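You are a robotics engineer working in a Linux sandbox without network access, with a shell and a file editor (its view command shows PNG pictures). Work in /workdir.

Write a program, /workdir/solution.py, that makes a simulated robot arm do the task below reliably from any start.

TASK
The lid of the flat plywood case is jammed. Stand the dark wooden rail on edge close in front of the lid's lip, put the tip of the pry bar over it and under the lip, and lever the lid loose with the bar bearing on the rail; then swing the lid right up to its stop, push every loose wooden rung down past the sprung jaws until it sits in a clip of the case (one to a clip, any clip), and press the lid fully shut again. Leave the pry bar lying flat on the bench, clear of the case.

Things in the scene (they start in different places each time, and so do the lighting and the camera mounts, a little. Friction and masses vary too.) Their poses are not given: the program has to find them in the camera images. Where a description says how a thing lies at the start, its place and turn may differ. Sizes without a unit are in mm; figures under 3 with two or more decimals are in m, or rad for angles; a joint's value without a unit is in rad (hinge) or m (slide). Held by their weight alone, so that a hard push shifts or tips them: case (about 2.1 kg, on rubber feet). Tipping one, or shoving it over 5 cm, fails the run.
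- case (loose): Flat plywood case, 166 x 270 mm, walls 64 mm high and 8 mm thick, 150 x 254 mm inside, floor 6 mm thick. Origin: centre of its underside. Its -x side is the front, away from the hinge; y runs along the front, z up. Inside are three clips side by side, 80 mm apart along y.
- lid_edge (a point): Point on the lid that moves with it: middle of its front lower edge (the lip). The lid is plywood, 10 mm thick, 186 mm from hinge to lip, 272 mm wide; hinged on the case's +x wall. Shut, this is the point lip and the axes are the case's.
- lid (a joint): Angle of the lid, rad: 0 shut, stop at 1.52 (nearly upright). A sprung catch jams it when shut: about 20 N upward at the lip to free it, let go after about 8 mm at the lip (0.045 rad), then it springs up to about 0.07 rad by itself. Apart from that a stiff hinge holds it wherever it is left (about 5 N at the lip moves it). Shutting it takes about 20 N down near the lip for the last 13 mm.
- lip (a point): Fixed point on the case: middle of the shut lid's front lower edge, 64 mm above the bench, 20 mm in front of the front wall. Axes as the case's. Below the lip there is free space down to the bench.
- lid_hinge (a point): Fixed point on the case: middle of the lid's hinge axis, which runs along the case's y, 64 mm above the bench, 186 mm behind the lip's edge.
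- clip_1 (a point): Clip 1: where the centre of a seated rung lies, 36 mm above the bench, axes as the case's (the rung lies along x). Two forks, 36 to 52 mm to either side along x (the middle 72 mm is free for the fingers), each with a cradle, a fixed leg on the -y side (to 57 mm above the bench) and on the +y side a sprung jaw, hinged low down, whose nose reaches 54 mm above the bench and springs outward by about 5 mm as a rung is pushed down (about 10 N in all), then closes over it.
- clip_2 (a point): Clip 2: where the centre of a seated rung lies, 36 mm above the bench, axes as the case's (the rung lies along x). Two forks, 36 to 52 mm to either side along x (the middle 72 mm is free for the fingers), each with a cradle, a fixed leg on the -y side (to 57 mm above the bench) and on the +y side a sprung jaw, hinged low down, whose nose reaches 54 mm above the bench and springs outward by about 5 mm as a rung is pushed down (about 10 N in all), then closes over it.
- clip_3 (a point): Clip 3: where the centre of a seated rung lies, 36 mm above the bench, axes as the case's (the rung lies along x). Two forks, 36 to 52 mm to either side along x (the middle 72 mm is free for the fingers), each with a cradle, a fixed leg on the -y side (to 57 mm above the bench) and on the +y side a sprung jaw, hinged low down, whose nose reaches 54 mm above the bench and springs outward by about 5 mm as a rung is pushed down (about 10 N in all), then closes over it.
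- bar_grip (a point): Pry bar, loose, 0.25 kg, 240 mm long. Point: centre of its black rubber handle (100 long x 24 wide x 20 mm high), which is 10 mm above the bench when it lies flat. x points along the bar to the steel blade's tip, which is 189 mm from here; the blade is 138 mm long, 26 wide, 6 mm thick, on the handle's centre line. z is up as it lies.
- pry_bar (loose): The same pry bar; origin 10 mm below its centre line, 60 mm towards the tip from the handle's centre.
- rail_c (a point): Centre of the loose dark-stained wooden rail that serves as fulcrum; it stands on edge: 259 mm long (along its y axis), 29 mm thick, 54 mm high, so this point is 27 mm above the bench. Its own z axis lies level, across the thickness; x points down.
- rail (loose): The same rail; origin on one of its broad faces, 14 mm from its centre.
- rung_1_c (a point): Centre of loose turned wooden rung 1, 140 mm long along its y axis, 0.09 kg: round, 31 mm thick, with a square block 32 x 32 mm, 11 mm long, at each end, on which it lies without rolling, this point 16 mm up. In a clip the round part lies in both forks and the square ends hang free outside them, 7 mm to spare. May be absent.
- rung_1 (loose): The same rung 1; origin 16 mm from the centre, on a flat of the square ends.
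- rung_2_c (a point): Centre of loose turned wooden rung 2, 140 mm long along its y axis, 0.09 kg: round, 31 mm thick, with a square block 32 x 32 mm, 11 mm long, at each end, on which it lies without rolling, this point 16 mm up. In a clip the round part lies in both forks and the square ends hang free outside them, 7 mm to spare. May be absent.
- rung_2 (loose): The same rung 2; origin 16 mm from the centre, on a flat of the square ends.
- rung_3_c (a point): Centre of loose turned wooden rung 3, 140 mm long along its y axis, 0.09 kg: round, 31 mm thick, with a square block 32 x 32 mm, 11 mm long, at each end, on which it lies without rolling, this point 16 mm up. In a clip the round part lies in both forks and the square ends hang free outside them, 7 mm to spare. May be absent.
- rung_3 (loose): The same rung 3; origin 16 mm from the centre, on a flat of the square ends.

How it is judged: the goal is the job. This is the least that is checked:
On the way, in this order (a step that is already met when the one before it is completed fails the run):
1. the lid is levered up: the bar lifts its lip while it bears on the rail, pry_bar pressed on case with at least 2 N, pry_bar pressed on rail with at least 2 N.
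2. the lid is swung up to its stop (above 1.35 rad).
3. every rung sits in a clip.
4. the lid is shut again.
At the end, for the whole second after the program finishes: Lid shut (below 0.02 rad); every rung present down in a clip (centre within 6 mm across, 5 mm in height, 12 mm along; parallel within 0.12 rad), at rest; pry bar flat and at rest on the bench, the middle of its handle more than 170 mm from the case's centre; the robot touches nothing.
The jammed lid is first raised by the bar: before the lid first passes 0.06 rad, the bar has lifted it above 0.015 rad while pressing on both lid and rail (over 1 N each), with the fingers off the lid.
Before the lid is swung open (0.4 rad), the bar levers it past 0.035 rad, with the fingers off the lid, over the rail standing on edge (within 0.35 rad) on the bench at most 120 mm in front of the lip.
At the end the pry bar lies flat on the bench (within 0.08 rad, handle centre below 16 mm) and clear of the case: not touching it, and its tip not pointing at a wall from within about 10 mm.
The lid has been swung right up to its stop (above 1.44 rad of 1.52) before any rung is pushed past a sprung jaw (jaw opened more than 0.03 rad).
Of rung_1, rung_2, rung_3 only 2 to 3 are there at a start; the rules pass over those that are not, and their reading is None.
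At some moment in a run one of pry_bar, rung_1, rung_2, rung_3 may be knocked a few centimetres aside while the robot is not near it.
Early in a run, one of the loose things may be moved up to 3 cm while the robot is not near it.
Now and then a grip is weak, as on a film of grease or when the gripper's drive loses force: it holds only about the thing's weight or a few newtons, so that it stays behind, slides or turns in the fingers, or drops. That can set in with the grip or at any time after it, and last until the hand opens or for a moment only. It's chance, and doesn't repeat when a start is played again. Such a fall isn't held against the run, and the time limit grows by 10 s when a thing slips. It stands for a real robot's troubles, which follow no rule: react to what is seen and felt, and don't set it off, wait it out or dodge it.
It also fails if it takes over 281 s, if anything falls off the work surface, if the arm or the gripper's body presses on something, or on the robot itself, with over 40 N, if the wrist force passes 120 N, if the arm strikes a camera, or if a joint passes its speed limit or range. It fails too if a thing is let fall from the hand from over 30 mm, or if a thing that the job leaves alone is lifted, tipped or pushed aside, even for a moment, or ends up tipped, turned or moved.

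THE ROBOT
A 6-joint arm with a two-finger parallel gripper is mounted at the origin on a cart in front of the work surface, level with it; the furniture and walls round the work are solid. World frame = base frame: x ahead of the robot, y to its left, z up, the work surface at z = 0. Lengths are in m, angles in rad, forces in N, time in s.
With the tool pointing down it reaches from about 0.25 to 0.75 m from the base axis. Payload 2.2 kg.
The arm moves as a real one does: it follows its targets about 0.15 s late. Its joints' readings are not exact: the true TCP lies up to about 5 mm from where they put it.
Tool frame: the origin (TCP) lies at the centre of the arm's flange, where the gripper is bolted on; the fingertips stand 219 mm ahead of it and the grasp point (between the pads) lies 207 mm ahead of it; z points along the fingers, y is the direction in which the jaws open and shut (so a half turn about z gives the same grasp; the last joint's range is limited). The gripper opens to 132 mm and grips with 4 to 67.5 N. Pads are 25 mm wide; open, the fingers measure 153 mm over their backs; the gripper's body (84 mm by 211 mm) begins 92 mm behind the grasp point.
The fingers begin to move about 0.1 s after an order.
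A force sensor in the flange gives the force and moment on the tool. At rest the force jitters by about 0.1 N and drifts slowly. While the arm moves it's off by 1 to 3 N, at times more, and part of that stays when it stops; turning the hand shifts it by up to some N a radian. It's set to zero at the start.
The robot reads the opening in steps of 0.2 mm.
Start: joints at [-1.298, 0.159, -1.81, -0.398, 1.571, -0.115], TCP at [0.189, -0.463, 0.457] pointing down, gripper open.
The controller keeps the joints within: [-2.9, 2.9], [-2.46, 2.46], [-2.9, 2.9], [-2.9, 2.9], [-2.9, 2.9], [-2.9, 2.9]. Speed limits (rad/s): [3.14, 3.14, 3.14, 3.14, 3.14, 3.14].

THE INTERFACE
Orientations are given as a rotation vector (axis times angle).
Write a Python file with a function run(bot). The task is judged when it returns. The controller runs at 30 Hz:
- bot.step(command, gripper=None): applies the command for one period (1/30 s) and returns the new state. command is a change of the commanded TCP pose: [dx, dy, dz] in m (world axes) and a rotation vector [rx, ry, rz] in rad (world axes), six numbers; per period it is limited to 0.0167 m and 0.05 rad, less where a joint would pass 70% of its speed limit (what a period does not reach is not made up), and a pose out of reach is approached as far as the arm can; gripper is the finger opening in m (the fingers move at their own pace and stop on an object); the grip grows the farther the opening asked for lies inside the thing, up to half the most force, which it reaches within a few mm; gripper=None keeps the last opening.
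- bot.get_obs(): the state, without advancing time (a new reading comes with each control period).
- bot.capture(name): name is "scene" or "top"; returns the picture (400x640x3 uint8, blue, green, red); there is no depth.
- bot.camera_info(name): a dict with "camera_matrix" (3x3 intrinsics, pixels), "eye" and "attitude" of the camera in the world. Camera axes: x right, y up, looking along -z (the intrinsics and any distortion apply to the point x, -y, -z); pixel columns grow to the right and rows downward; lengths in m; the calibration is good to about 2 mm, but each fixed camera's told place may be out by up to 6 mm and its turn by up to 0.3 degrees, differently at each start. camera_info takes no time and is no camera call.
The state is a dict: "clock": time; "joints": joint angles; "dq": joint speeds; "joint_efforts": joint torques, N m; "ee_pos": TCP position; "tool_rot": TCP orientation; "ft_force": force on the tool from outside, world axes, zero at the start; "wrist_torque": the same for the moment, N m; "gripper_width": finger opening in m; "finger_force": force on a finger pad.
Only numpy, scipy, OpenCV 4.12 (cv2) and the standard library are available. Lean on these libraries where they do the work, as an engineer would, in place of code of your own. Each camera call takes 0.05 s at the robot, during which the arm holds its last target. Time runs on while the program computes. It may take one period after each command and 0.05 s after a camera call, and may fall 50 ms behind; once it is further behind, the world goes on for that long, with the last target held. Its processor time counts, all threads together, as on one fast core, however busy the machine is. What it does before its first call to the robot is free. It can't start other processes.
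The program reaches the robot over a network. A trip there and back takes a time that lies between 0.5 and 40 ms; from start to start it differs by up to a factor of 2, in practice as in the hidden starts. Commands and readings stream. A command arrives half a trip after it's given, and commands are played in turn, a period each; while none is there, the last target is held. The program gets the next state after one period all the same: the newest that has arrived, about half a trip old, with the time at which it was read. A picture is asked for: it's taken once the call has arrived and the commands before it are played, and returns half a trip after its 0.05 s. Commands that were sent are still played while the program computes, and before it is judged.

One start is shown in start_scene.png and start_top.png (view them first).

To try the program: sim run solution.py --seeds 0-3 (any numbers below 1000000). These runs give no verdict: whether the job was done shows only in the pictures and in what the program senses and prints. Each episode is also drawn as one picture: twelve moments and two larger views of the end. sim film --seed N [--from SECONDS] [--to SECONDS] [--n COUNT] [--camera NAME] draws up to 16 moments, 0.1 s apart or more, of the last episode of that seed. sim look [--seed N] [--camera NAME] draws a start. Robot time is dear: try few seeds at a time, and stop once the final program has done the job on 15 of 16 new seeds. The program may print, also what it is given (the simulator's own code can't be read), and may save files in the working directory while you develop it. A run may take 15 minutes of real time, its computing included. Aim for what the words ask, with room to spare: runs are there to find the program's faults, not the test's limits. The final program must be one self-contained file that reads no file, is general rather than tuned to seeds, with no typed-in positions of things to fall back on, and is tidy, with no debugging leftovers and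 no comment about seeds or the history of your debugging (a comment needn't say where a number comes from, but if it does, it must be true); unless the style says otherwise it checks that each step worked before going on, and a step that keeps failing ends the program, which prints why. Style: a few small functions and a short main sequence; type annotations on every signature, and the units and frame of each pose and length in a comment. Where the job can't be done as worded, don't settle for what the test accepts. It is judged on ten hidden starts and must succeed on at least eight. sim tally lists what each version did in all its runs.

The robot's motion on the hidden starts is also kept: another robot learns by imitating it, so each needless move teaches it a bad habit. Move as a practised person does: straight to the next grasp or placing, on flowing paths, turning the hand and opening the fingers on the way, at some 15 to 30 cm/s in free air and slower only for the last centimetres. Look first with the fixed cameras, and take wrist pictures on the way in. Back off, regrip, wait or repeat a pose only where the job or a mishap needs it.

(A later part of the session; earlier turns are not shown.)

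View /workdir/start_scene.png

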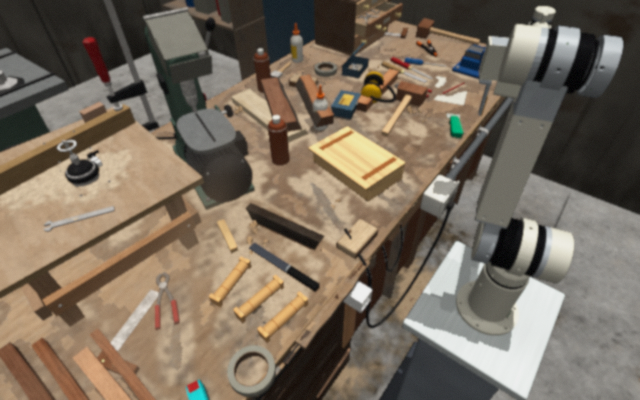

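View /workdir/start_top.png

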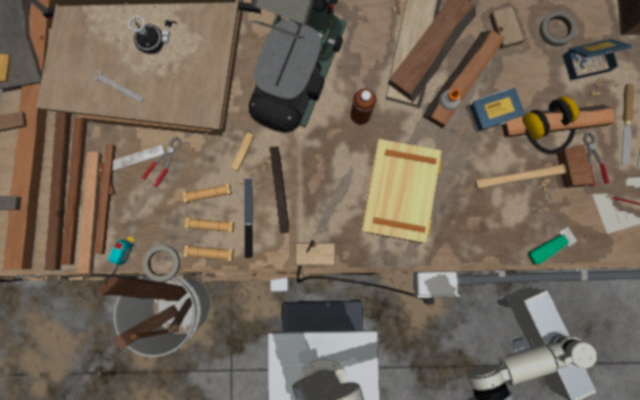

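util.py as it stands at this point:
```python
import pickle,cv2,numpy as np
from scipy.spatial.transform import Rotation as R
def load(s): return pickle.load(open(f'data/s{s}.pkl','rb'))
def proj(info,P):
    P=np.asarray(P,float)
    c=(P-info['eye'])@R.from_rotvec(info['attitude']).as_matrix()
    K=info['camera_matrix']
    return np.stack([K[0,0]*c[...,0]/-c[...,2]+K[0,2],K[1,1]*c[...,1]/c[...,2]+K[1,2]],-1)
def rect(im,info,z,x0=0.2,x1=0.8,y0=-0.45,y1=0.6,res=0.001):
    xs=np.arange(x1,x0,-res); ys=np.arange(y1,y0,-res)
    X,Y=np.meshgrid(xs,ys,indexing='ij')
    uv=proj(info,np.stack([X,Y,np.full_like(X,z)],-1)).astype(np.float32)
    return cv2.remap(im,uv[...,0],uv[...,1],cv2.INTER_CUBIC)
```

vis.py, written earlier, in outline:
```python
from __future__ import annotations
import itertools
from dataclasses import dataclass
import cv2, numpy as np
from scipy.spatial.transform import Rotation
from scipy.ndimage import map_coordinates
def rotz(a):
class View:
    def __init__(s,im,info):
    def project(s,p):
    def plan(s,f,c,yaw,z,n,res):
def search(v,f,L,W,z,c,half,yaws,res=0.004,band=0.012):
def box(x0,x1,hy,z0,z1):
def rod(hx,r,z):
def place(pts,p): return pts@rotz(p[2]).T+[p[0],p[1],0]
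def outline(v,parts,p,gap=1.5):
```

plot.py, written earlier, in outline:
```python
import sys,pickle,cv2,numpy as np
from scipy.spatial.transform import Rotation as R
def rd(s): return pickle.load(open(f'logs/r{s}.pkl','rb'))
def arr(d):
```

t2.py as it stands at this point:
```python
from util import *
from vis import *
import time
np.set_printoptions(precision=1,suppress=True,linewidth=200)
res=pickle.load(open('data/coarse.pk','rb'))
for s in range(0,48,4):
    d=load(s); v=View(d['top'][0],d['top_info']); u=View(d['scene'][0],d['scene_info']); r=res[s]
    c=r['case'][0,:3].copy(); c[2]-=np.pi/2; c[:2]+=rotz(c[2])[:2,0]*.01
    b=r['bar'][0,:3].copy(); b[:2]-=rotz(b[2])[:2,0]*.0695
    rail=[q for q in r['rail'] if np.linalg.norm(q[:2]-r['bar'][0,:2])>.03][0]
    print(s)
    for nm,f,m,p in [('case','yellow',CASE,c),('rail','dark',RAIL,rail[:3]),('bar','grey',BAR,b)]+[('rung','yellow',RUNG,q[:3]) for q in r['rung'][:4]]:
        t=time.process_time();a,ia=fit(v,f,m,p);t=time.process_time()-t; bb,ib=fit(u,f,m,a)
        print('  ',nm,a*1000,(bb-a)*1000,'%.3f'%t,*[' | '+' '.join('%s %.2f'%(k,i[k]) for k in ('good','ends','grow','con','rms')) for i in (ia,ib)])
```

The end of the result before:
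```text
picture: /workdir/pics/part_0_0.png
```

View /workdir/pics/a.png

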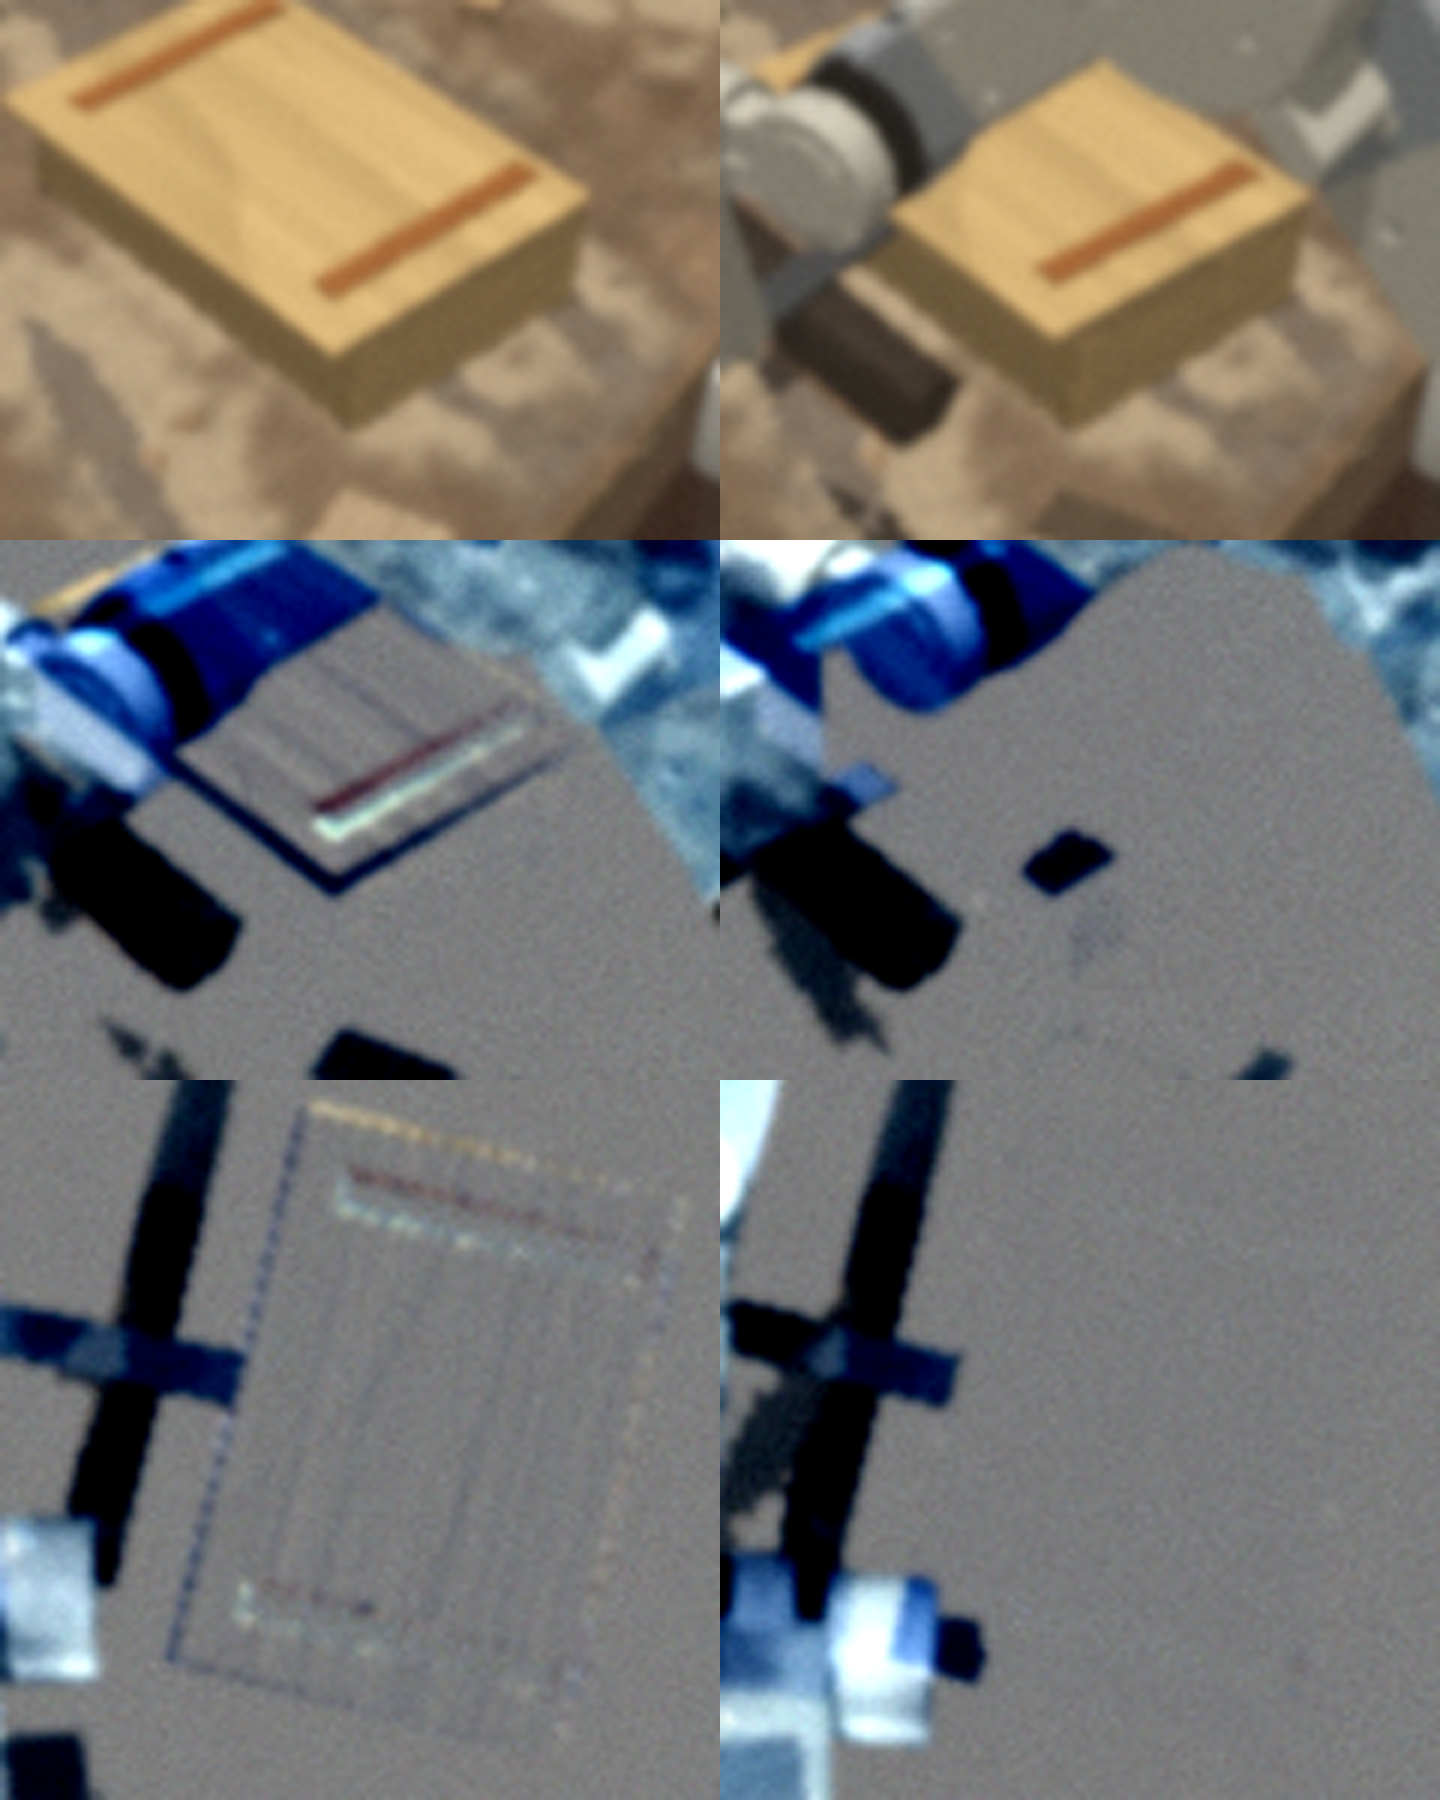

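```bash
cd /workdir; cp logs/r0.pkl logs/e2_0.pkl; python3 - <<'E'
from util import *
ims=[]
for s in (20,13,25,30,45,17,10,5,23,18):
    d=load(s)
    a=rect(d['top'][0],d['top_info'],0.018,0.29,0.59,-0.16,0.15,0.001); b=rect(d['scene'][0],d['scene_info'],0.018,0.29,0.59,-0.16,0.15,0.001)
    ims.append(np.vstack([a,b]))
cv2.imwrite('pics/a.png',np.vstack([np.hstack(ims[:5]),np.hstack(ims[5:])]))
out=[]
for z in (0,.08,.16):
  A=[];B=[]
  for s in range(48):
    d=load(s)
    A.append(rect(d['top'][0],d['top_info'],z,0.6,0.95,-0.5,0.6,0.0015)); B.append(rect(d['scene'][0],d['scene_info'],z,0.6,0.95,-0.5,0.6,0.0015))
  im=np.hstack([np.median(A,0),np.median(B,0)]).astype(np.uint8)
  for x in np.arange(.65,.95,.05): cv2.line(im,(0,int((.95-x)/.0015)),(1500,int((.95-x)/.0015)),(255,255,0),1); cv2.putText(im,'%.2f'%x,(0,int((.95-x)/.0015)),0,.4,(0,255,0))
  for y in np.arange(-.4,.6,.1):
    for o in (0,734): cv2.line(im,(o+int((.6-y)/.0015),0),(o+int((.6-y)/.0015),300),(255,255,0),1); cv2.putText(im,'%.1f'%y,(o+int((.6-y)/.0015),12),0,.4,(0,255,0))
  out.append(im)
cv2.imwrite('pics/b.png',np.vstack(out))
E
```

View /workdir/pics/a.png

View /workdir/pics/b.png

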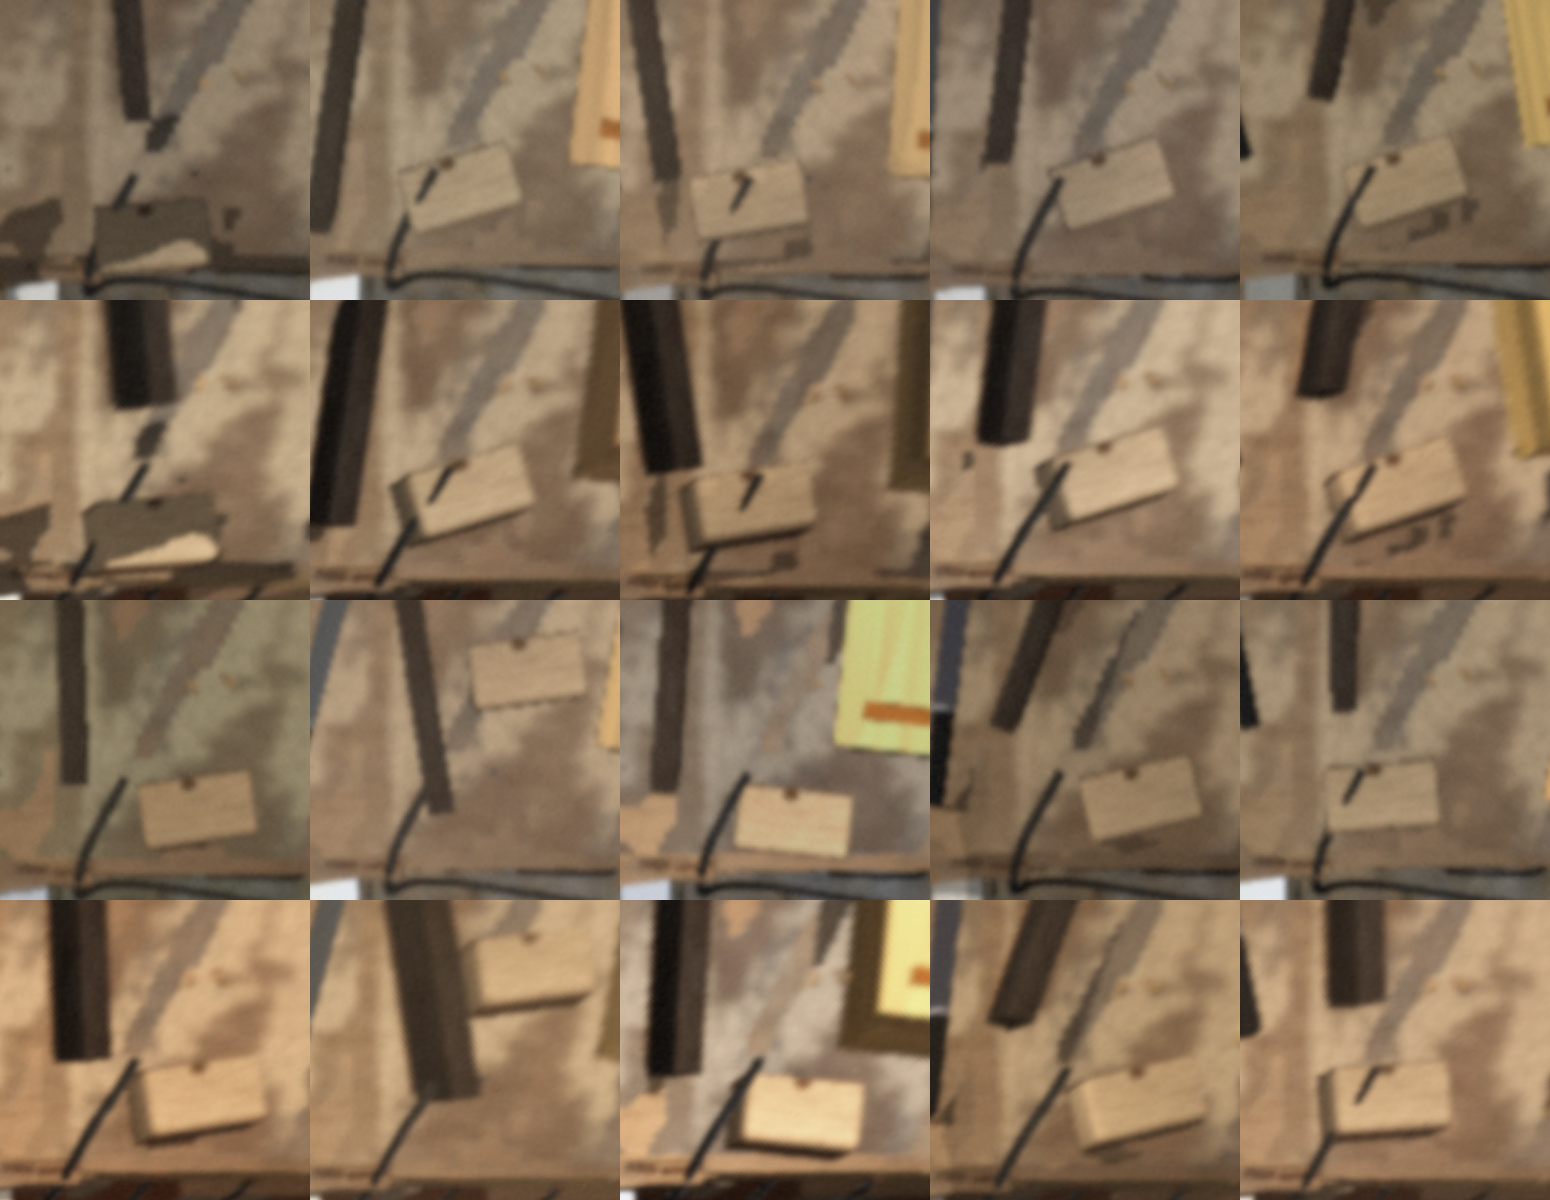

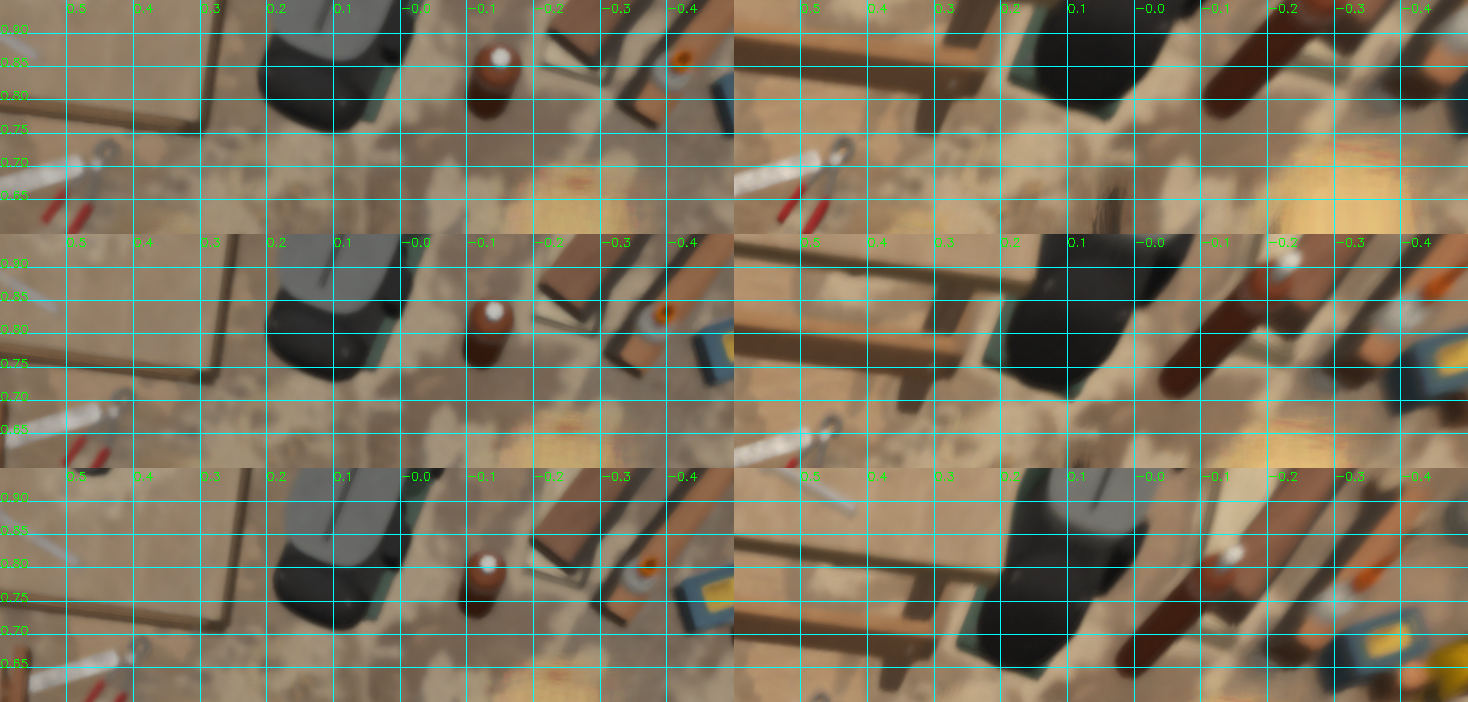

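```bash
cd /workdir; python3 - <<'E'
from util import *
out=[]
D=[load(s) for s in range(48)]
for z in (.12,.20,.24,.28):
  A=[];B=[]
  for d in D:
    A.append(rect(d['top'][0],d['top_info'],z,0.62,0.95,-0.1,0.65,0.001)); B.append(rect(d['scene'][0],d['scene_info'],z,0.62,0.95,-0.1,0.65,0.001))
  im=(np.hstack([np.mean(A,0),np.mean(B,0)])*1.4).clip(0,255).astype(np.uint8)
  for x in np.arange(.65,.95,.05): cv2.line(im,(0,int((.95-x)/.001)),(1500,int((.95-x)/.001)),(255,255,0),1); cv2.putText(im,'%.2f'%x,(0,int((.95-x)/.001)),0,.4,(0,255,0))
  for y in np.arange(0,.65,.1):
    for o in (0,750): cv2.line(im,(o+int((.65-y)/.001),0),(o+int((.65-y)/.001),400),(255,255,0),1); cv2.putText(im,'%.1f'%y,(o+int((.65-y)/.001),12),0,.4,(0,255,0))
  out.append(im)
cv2.imwrite('pics/b.png',np.vstack(out))
from vis import *
res=pickle.load(open('data/coarse.pk','rb'))
L=[]
for s,d in enumerate(D):
    v=View(d['top'][0],d['top_info'])
    for q in res[s]['rung']:
        p,i=fit(v,'yellow',RUNG,q[:3])
        if i['good']>.85: L.append((s,*p))
L=np.array(L); np.set_printoptions(precision=3,suppress=True)
print(len(L),L[:,1:3].min(0),L[:,1:3].max(0)); print(L[np.argsort(-L[:,1])][:14])
for k in ('case','rail','bar'):
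    P=np.array([res[s][k][0] for s in range(48)]); print(k,P.min(0),P.max(0))
E
```

View /workdir/pics/b.png

```text
117 [0.353 0.242] [0.638 0.408]
[[21.     0.638  0.302 -1.424]
 [ 6.     0.637  0.335  1.365]
 [29.     0.635  0.283 -1.497]
 [ 9.     0.63   0.301 -1.435]
 [25.     0.627  0.336  1.406]
 [37.     0.625  0.365  1.458]
 [23.     0.623  0.331 -1.386]
 [35.     0.62   0.353  1.22 ]
 [24.     0.619  0.342  1.435]
 [13.     0.618  0.341 -1.59 ]
 [33.     0.616  0.332  1.3  ]
 [46.     0.615  0.361 -1.412]
 [22.     0.614  0.306 -1.544]
 [38.     0.613  0.317 -1.58 ]]
case [ 0.466 -0.308 -0.349  0.112] [ 0.591 -0.152  0.262  0.276]
rail [ 0.473  0.014 -0.436  0.344] [0.621 0.232 0.349 0.644]
bar [ 0.444  0.11  -0.349  0.306] [0.586 0.243 0.349 0.623]
```

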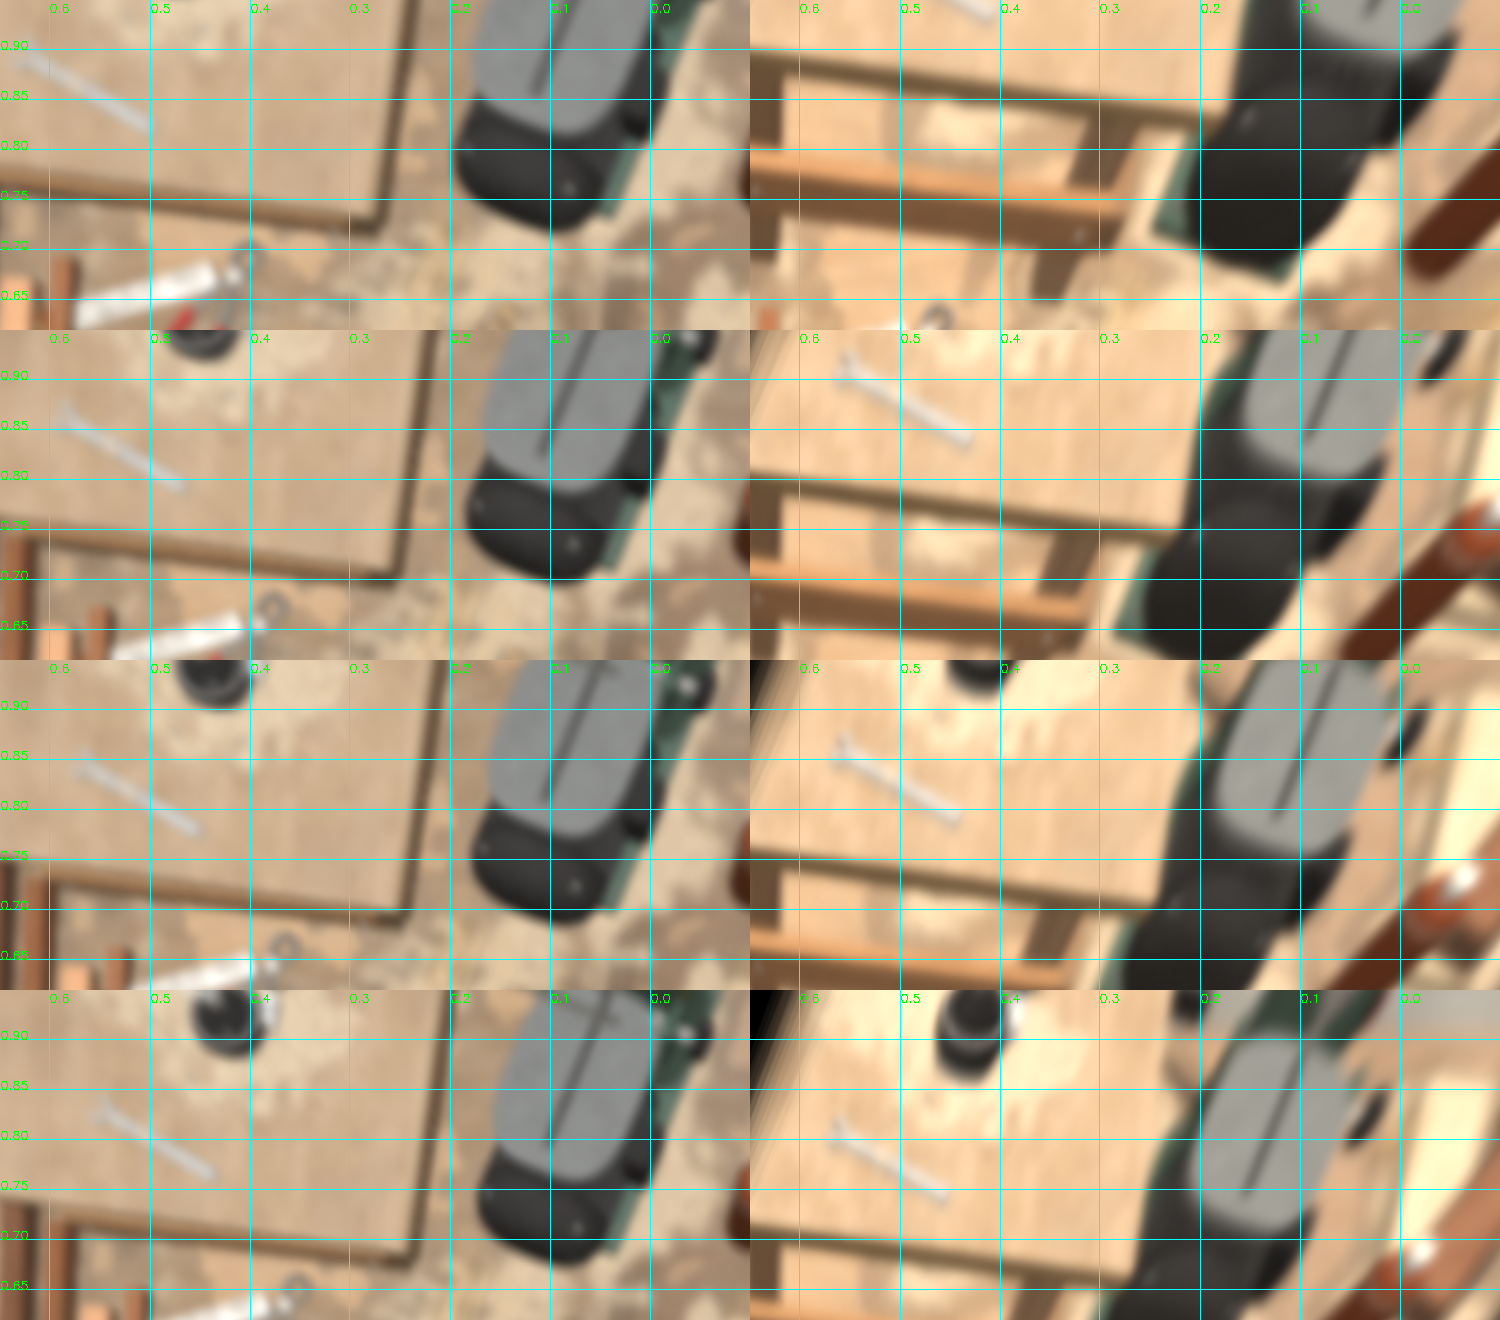

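```bash
cd /workdir; cat > kin.py <<'E'
from plot import *
from util import proj
from scipy.optimize import least_squares
np.set_printoptions(precision=4,suppress=True,linewidth=200)
d=pickle.load(open('logs/e2_0.pkl','rb'));A=arr(d); q=A['joints']
def fk(p,q):
    h,a,b,c,e,o,r0=p
    t2=q[:,1]; t3=t2-q[:,2]; t4=t3+q[:,3]
    r=r0+a*np.sin(t2)+b*np.sin(t3); z=h+a*np.cos(t2)+b*np.cos(t3)
    rot=lambda r,y,z:np.c_[r*np.cos(q[:,0])-y*np.sin(q[:,0]),r*np.sin(q[:,0])+y*np.cos(q[:,0]),z]
    return rot(r,o,z),rot(r+c*np.sin(t4),o,z+c*np.cos(t4))
tz=R.from_rotvec(A['tool_rot']).apply([0,0,1])
s=least_squares(lambda p:(fk(p,q)[1]+p[4]*tz-A['ee_pos']).ravel(),[.2,.4,.3,.15,.04,0.04,0]); print(s.x,np.abs(s.fun).max())
out=[]
for k in (4,5,12,13):
    i=d['im'][k]; o=i['obs']; r=R.from_rotvec(o['tool_rot']); im=cv2.resize(i['im'],None,fx=5,fy=5,interpolation=cv2.INTER_CUBIC)
    U=lambda P:((proj(i['info'],P)+.5)*5).astype(int)
    for z,col in ((0.005,(0,255,0)),(.115,(255,0,0))):
        cv2.polylines(im,[U(o['ee_pos']+r.apply([(-.025,-.1055,z),(-.025,.1055,z),(.025,.1055,z),(.025,-.1055,z)]))],True,col)
    j4,j5=fk(s.x,np.array([o['joints']])); a=o['joints'][0]
    for t in np.arange(0,.15,.02): cv2.circle(im,U(j4[0]+t*np.array([np.sin(a),-np.cos(a),0])),2,(0,0,255),-1)
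    cv2.circle(im,U(j5[0]),3,(0,0,255),-1); cv2.circle(im,U(o['ee_pos']+r.apply([0,0,.219])),3,(0,255,255),-1)
    c=U(o['ee_pos']); out.append(im[c[1]-220:c[1]+480,c[0]-330:c[0]+420])
cv2.imwrite('pics/a.png',np.vstack([np.hstack(out[:2]),np.hstack(out[2:])]))
E
python3 kin.py
```

View /workdir/pics/a.png

```text
[0.2472 0.3709 0.2933 0.1677 0.0428 0.0572 0.    ] 1.782068936861947e-11
```

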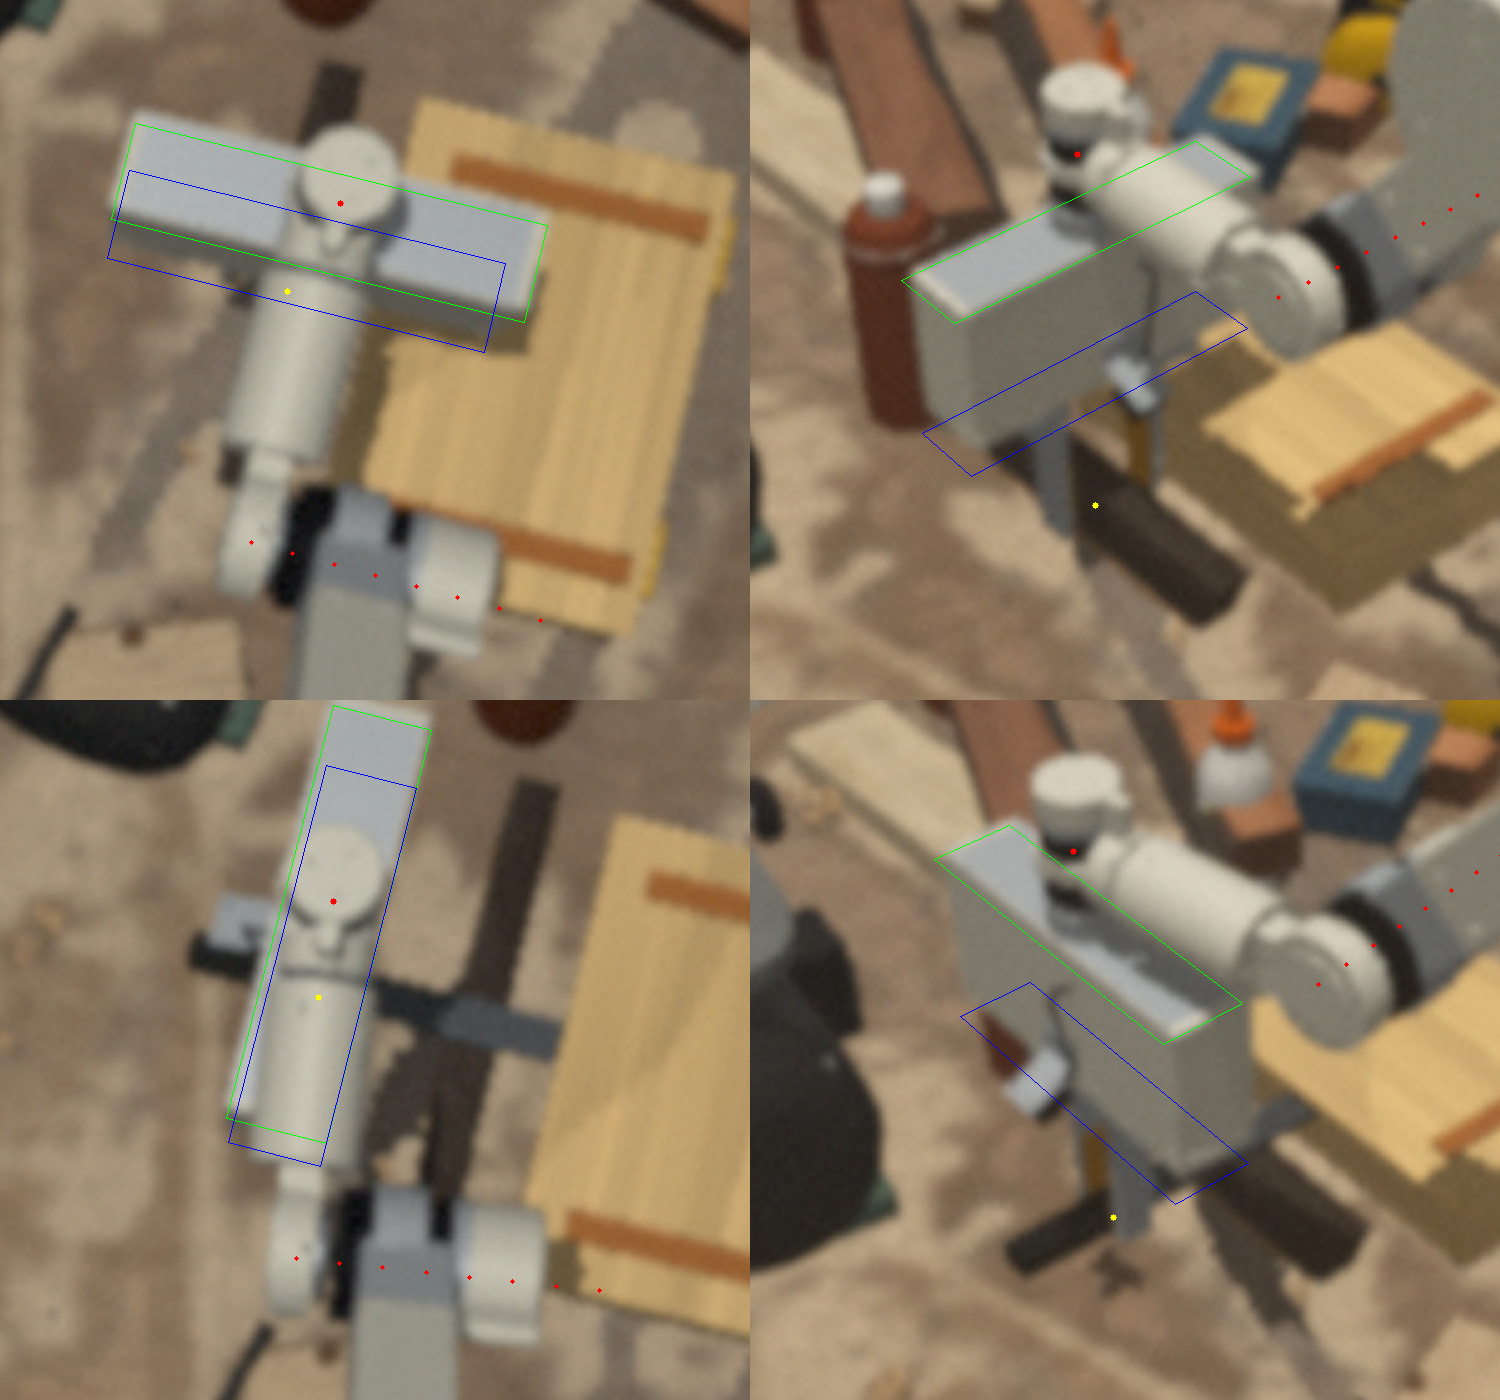

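```bash
cd /workdir; cat > t3.py <<'E'
from util import *
from vis import *
import time
np.set_printoptions(precision=3,suppress=True,linewidth=200)
res=pickle.load(open('data/coarse.pk','rb'))
def sides(m,l,w):
    gx=cv2.Sobel(m,cv2.CV_32F,1,0); gy=cv2.Sobel(m,cv2.CV_32F,0,1)
    gx=gx/np.sqrt(gx*gx+2*gy*gy+.02); gy2=cv2.Sobel(m,cv2.CV_32F,0,1); g0=cv2.Sobel(m,cv2.CV_32F,1,0); gy=gy2/np.sqrt(2*g0*g0+gy2*gy2+.02)
    e=np.abs(cv2.blur(gx,(1,2*w-3))); s=np.abs(cv2.blur(gy,(2*l-3,1)))
    return (np.roll(e,l,1)+np.roll(e,-l,1)+np.roll(s,w,0)+np.roll(s,-w,0))/4
out=[]
for s in range(48):
    d=load(s); v=View(d['top'][0],d['top_info']); u=View(d['scene'][0],d['scene_info']); r=res[s]
    df=np.mean([fit(u,'yellow',RUNG,fit(v,'yellow',RUNG,q[:3])[0])[0]-fit(v,'yellow',RUNG,q[:3])[0] for q in r['rung'][:2]],0)
    u=View(d['scene'][0],dict(d['scene_info'],eye=d['scene_info']['eye']-[df[0],df[1],0]))
    for w in (u,v): w.f['l']=np.log(w.im.astype(np.float32).mean(2)+8)
    c=np.array([.5,-.03]);C=[];t=time.time()
    for a in np.radians(np.arange(-90,90,5)):
        sc=0
        for w,k in ((v,.6),(u,.4)):
            m,A=w.plan('l',c,a,.018,(160,160),.003); sc=sc+k*sides(m,19,11)
        j,i=np.nonzero((sc>=cv2.dilate(sc,np.ones((9,9),np.uint8)))&(sc>.25))
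        xy=np.c_[i,j,np.ones(len(i))]@A[:2].T; ok=np.all(np.abs(xy-c)<[.18,.12],1)
        C.append(np.c_[xy,np.full(len(i),a),sc[j,i]][ok])
    C=np.vstack(C);C=C[np.argsort(-C[:,3])]; b=C[0]; o=C[np.linalg.norm(C[:,:2]-b[:2],axis=1)>.07][0]
    print(s,b,o,'%.2f'%(time.time()-t))
    im=d['top'][0].copy(); cv2.polylines(im,[v.project(place(box(-.057,.057,.033,.018,.018)[[0,2,6,4]],b)).round().astype(int)],True,(0,255,0)); out.append(im[130:290,250:440])
cv2.imwrite('pics/a.png',np.vstack([np.hstack(out[i:i+8]) for i in range(0,48,8)]))
E
python3 t3.py; python3 - <<'E'
from plot import *
np.set_printoptions(precision=3,suppress=True,linewidth=200)
for f in ('e1_0','e2_0'):
  A=arr(pickle.load(open(f'logs/{f}.pkl','rb')));t=A['clock']; r=R.from_rotvec(A['tool_rot']); F=r.inv().apply(A['ft_force']); M=r.inv().apply(A['wrist_torque'])
  for a,b in ((12.5,13.7),(16.0,16.35)): m=(t>a)&(t<b); print(F[m].mean(0),M[m].mean(0))
E
```

View /workdir/pics/a.png

```text
0 [ 0.38  -0.021 -1.484  0.747] [ 0.374 -0.111 -0.087  0.596] 0.07
1 [ 0.407 -0.014  1.484  0.675] [0.63  0.022 0.    0.574] 0.05
2 [ 0.39  -0.047 -1.571  0.829] [ 0.662 -0.091  1.309  0.565] 0.05
3 [ 0.385 -0.055  1.484  0.822] [ 0.468 -0.099 -0.175  0.572] 0.05
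4 [ 0.379 -0.059 -1.396  0.872] [ 0.633 -0.086 -1.484  0.62 ] 0.05
5 [ 0.369 -0.026  1.484  0.874] [ 0.375 -0.107  0.     0.661] 0.05
6 [ 0.383 -0.063 -1.309  0.91 ] [0.462 0.08  0.087 0.61 ] 0.05
7 [0.372 0.004 1.484 0.812] [0.66  0.023 1.396 0.578] 0.05
8 [ 0.375 -0.027 -1.484  0.815] [0.658 0.022 1.309 0.59 ] 0.05
9 [ 0.422 -0.033  1.396  0.789] [0.642 0.02  0.087 0.631] 0.05
10 [ 0.514 -0.069 -1.396  0.657] [ 0.501  0.083 -1.571  0.583] 0.06
11 [ 0.388 -0.025 -1.222  0.739] [ 0.649 -0.093  1.309  0.568] 0.05
12 [ 0.385 -0.072  1.309  0.835] [ 0.429  0.079 -1.571  0.564] 0.05
13 [ 0.407 -0.001 -1.309  0.794] [ 0.528  0.01  -1.484  0.563] 0.05
14 [ 0.398 -0.046 -1.484  0.79 ] [0.659 0.025 0.087 0.614] 0.05
15 [ 0.374 -0.021 -1.484  0.839] [ 0.367 -0.113  0.175  0.571] 0.05
16 [ 0.414 -0.073 -1.309  0.819] [ 0.382  0.083 -0.436  0.591] 0.05
17 [ 0.383 -0.049 -1.396  0.818] [0.633 0.019 0.087 0.592] 0.05
18 [ 0.399  0.008 -1.484  0.876] [ 0.422 -0.084  0.087  0.612] 0.05
19 [ 0.401 -0.067  1.309  0.766] [0.642 0.011 0.087 0.615] 0.08
20 [ 0.358 -0.005 -1.484  0.591] [ 0.642 -0.016  0.087  0.579] 0.05
21 [ 0.398 -0.008 -1.222  0.818] [ 0.427 -0.093  0.175  0.596] 0.05
22 [ 0.397 -0.038 -1.484  0.825] [ 0.465 -0.08  -1.396  0.621] 0.05
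23 [ 0.392 -0.061 -1.309  0.797] [0.639 0.014 0.087 0.599] 0.05
24 [ 0.389 -0.045  1.396  0.91 ] [ 0.631 -0.062 -1.484  0.609] 0.05
25 [ 0.389  0.022 -1.396  0.724] [ 0.362 -0.129 -0.175  0.552] 0.05
26 [ 0.39  -0.029 -1.484  0.8  ] [ 0.405 -0.14  -1.396  0.601] 0.05
27 [ 0.419 -0.079 -1.396  0.638] [ 0.661 -0.096  1.309  0.567] 0.07
28 [ 0.415  0.014 -1.309  0.779] [ 0.345  0.027 -1.396  0.584] 0.06
29 [ 0.398 -0.047  1.484  0.792] [ 0.499  0.077 -0.087  0.628] 0.07
30 [ 0.413 -0.036 -1.309  0.766] [0.652 0.012 1.396 0.59 ] 0.07
31 [ 0.396 -0.035 -1.571  0.841] [0.642 0.02  0.087 0.617] 0.07
32 [ 0.402 -0.001 -1.134  0.793] [ 0.424 -0.089  0.262  0.605] 0.06
33 [ 0.39  -0.032 -1.571  0.779] [ 0.394 -0.119 -0.087  0.618] 0.06
34 [ 0.372 -0.031 -1.484  0.792] [ 0.524 -0.018 -1.396  0.566] 0.07
35 [ 0.417 -0.036  1.484  0.783] [ 0.67  -0.01  -0.175  0.579] 0.07
36 [ 0.375 -0.065 -1.571  0.905] [0.627 0.019 0.087 0.607] 0.06
37 [ 0.369 -0.038 -1.571  0.913] [ 0.646  0.079 -0.262  0.607] 0.07
38 [ 0.416 -0.032  1.396  0.812] [ 0.351 -0.005  1.396  0.603] 0.07
39 [ 0.389 -0.048  1.396  0.859] [ 0.639 -0.098 -1.571  0.64 ] 0.07
40 [ 0.356  0.013 -1.484  0.771] [0.633 0.013 0.087 0.625] 0.07
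41 [ 0.402 -0.058 -1.484  0.749] [ 0.63  -0.086 -1.484  0.615] 0.07
42 [ 0.373 -0.048  1.484  0.903] [0.636 0.017 0.    0.614] 0.07
43 [ 0.374 -0.021 -1.484  0.825] [ 0.657 -0.089  1.309  0.568] 0.05
44 [ 0.405 -0.029 -1.571  0.709] [ 0.474 -0.079 -1.396  0.672] 0.05
45 [ 0.413 -0.015 -1.222  0.639] [ 0.551  0.042 -0.175  0.623] 0.05
46 [ 0.369 -0.023 -1.571  0.778] [0.639 0.014 0.087 0.6  ] 0.05
47 [ 0.38  -0.018 -1.484  0.785] [ 0.383 -0.109 -0.087  0.609] 0.05
[-5.137  2.743 -0.082] [-0.097 -0.178 -0.04 ]
[-4.669  2.962  4.034] [-0.107 -0.222 -0.042]
[-5.25   2.746 -0.132] [-0.097 -0.178 -0.04 ]
[-4.874  3.083  3.779] [-0.105 -0.223 -0.043]
```

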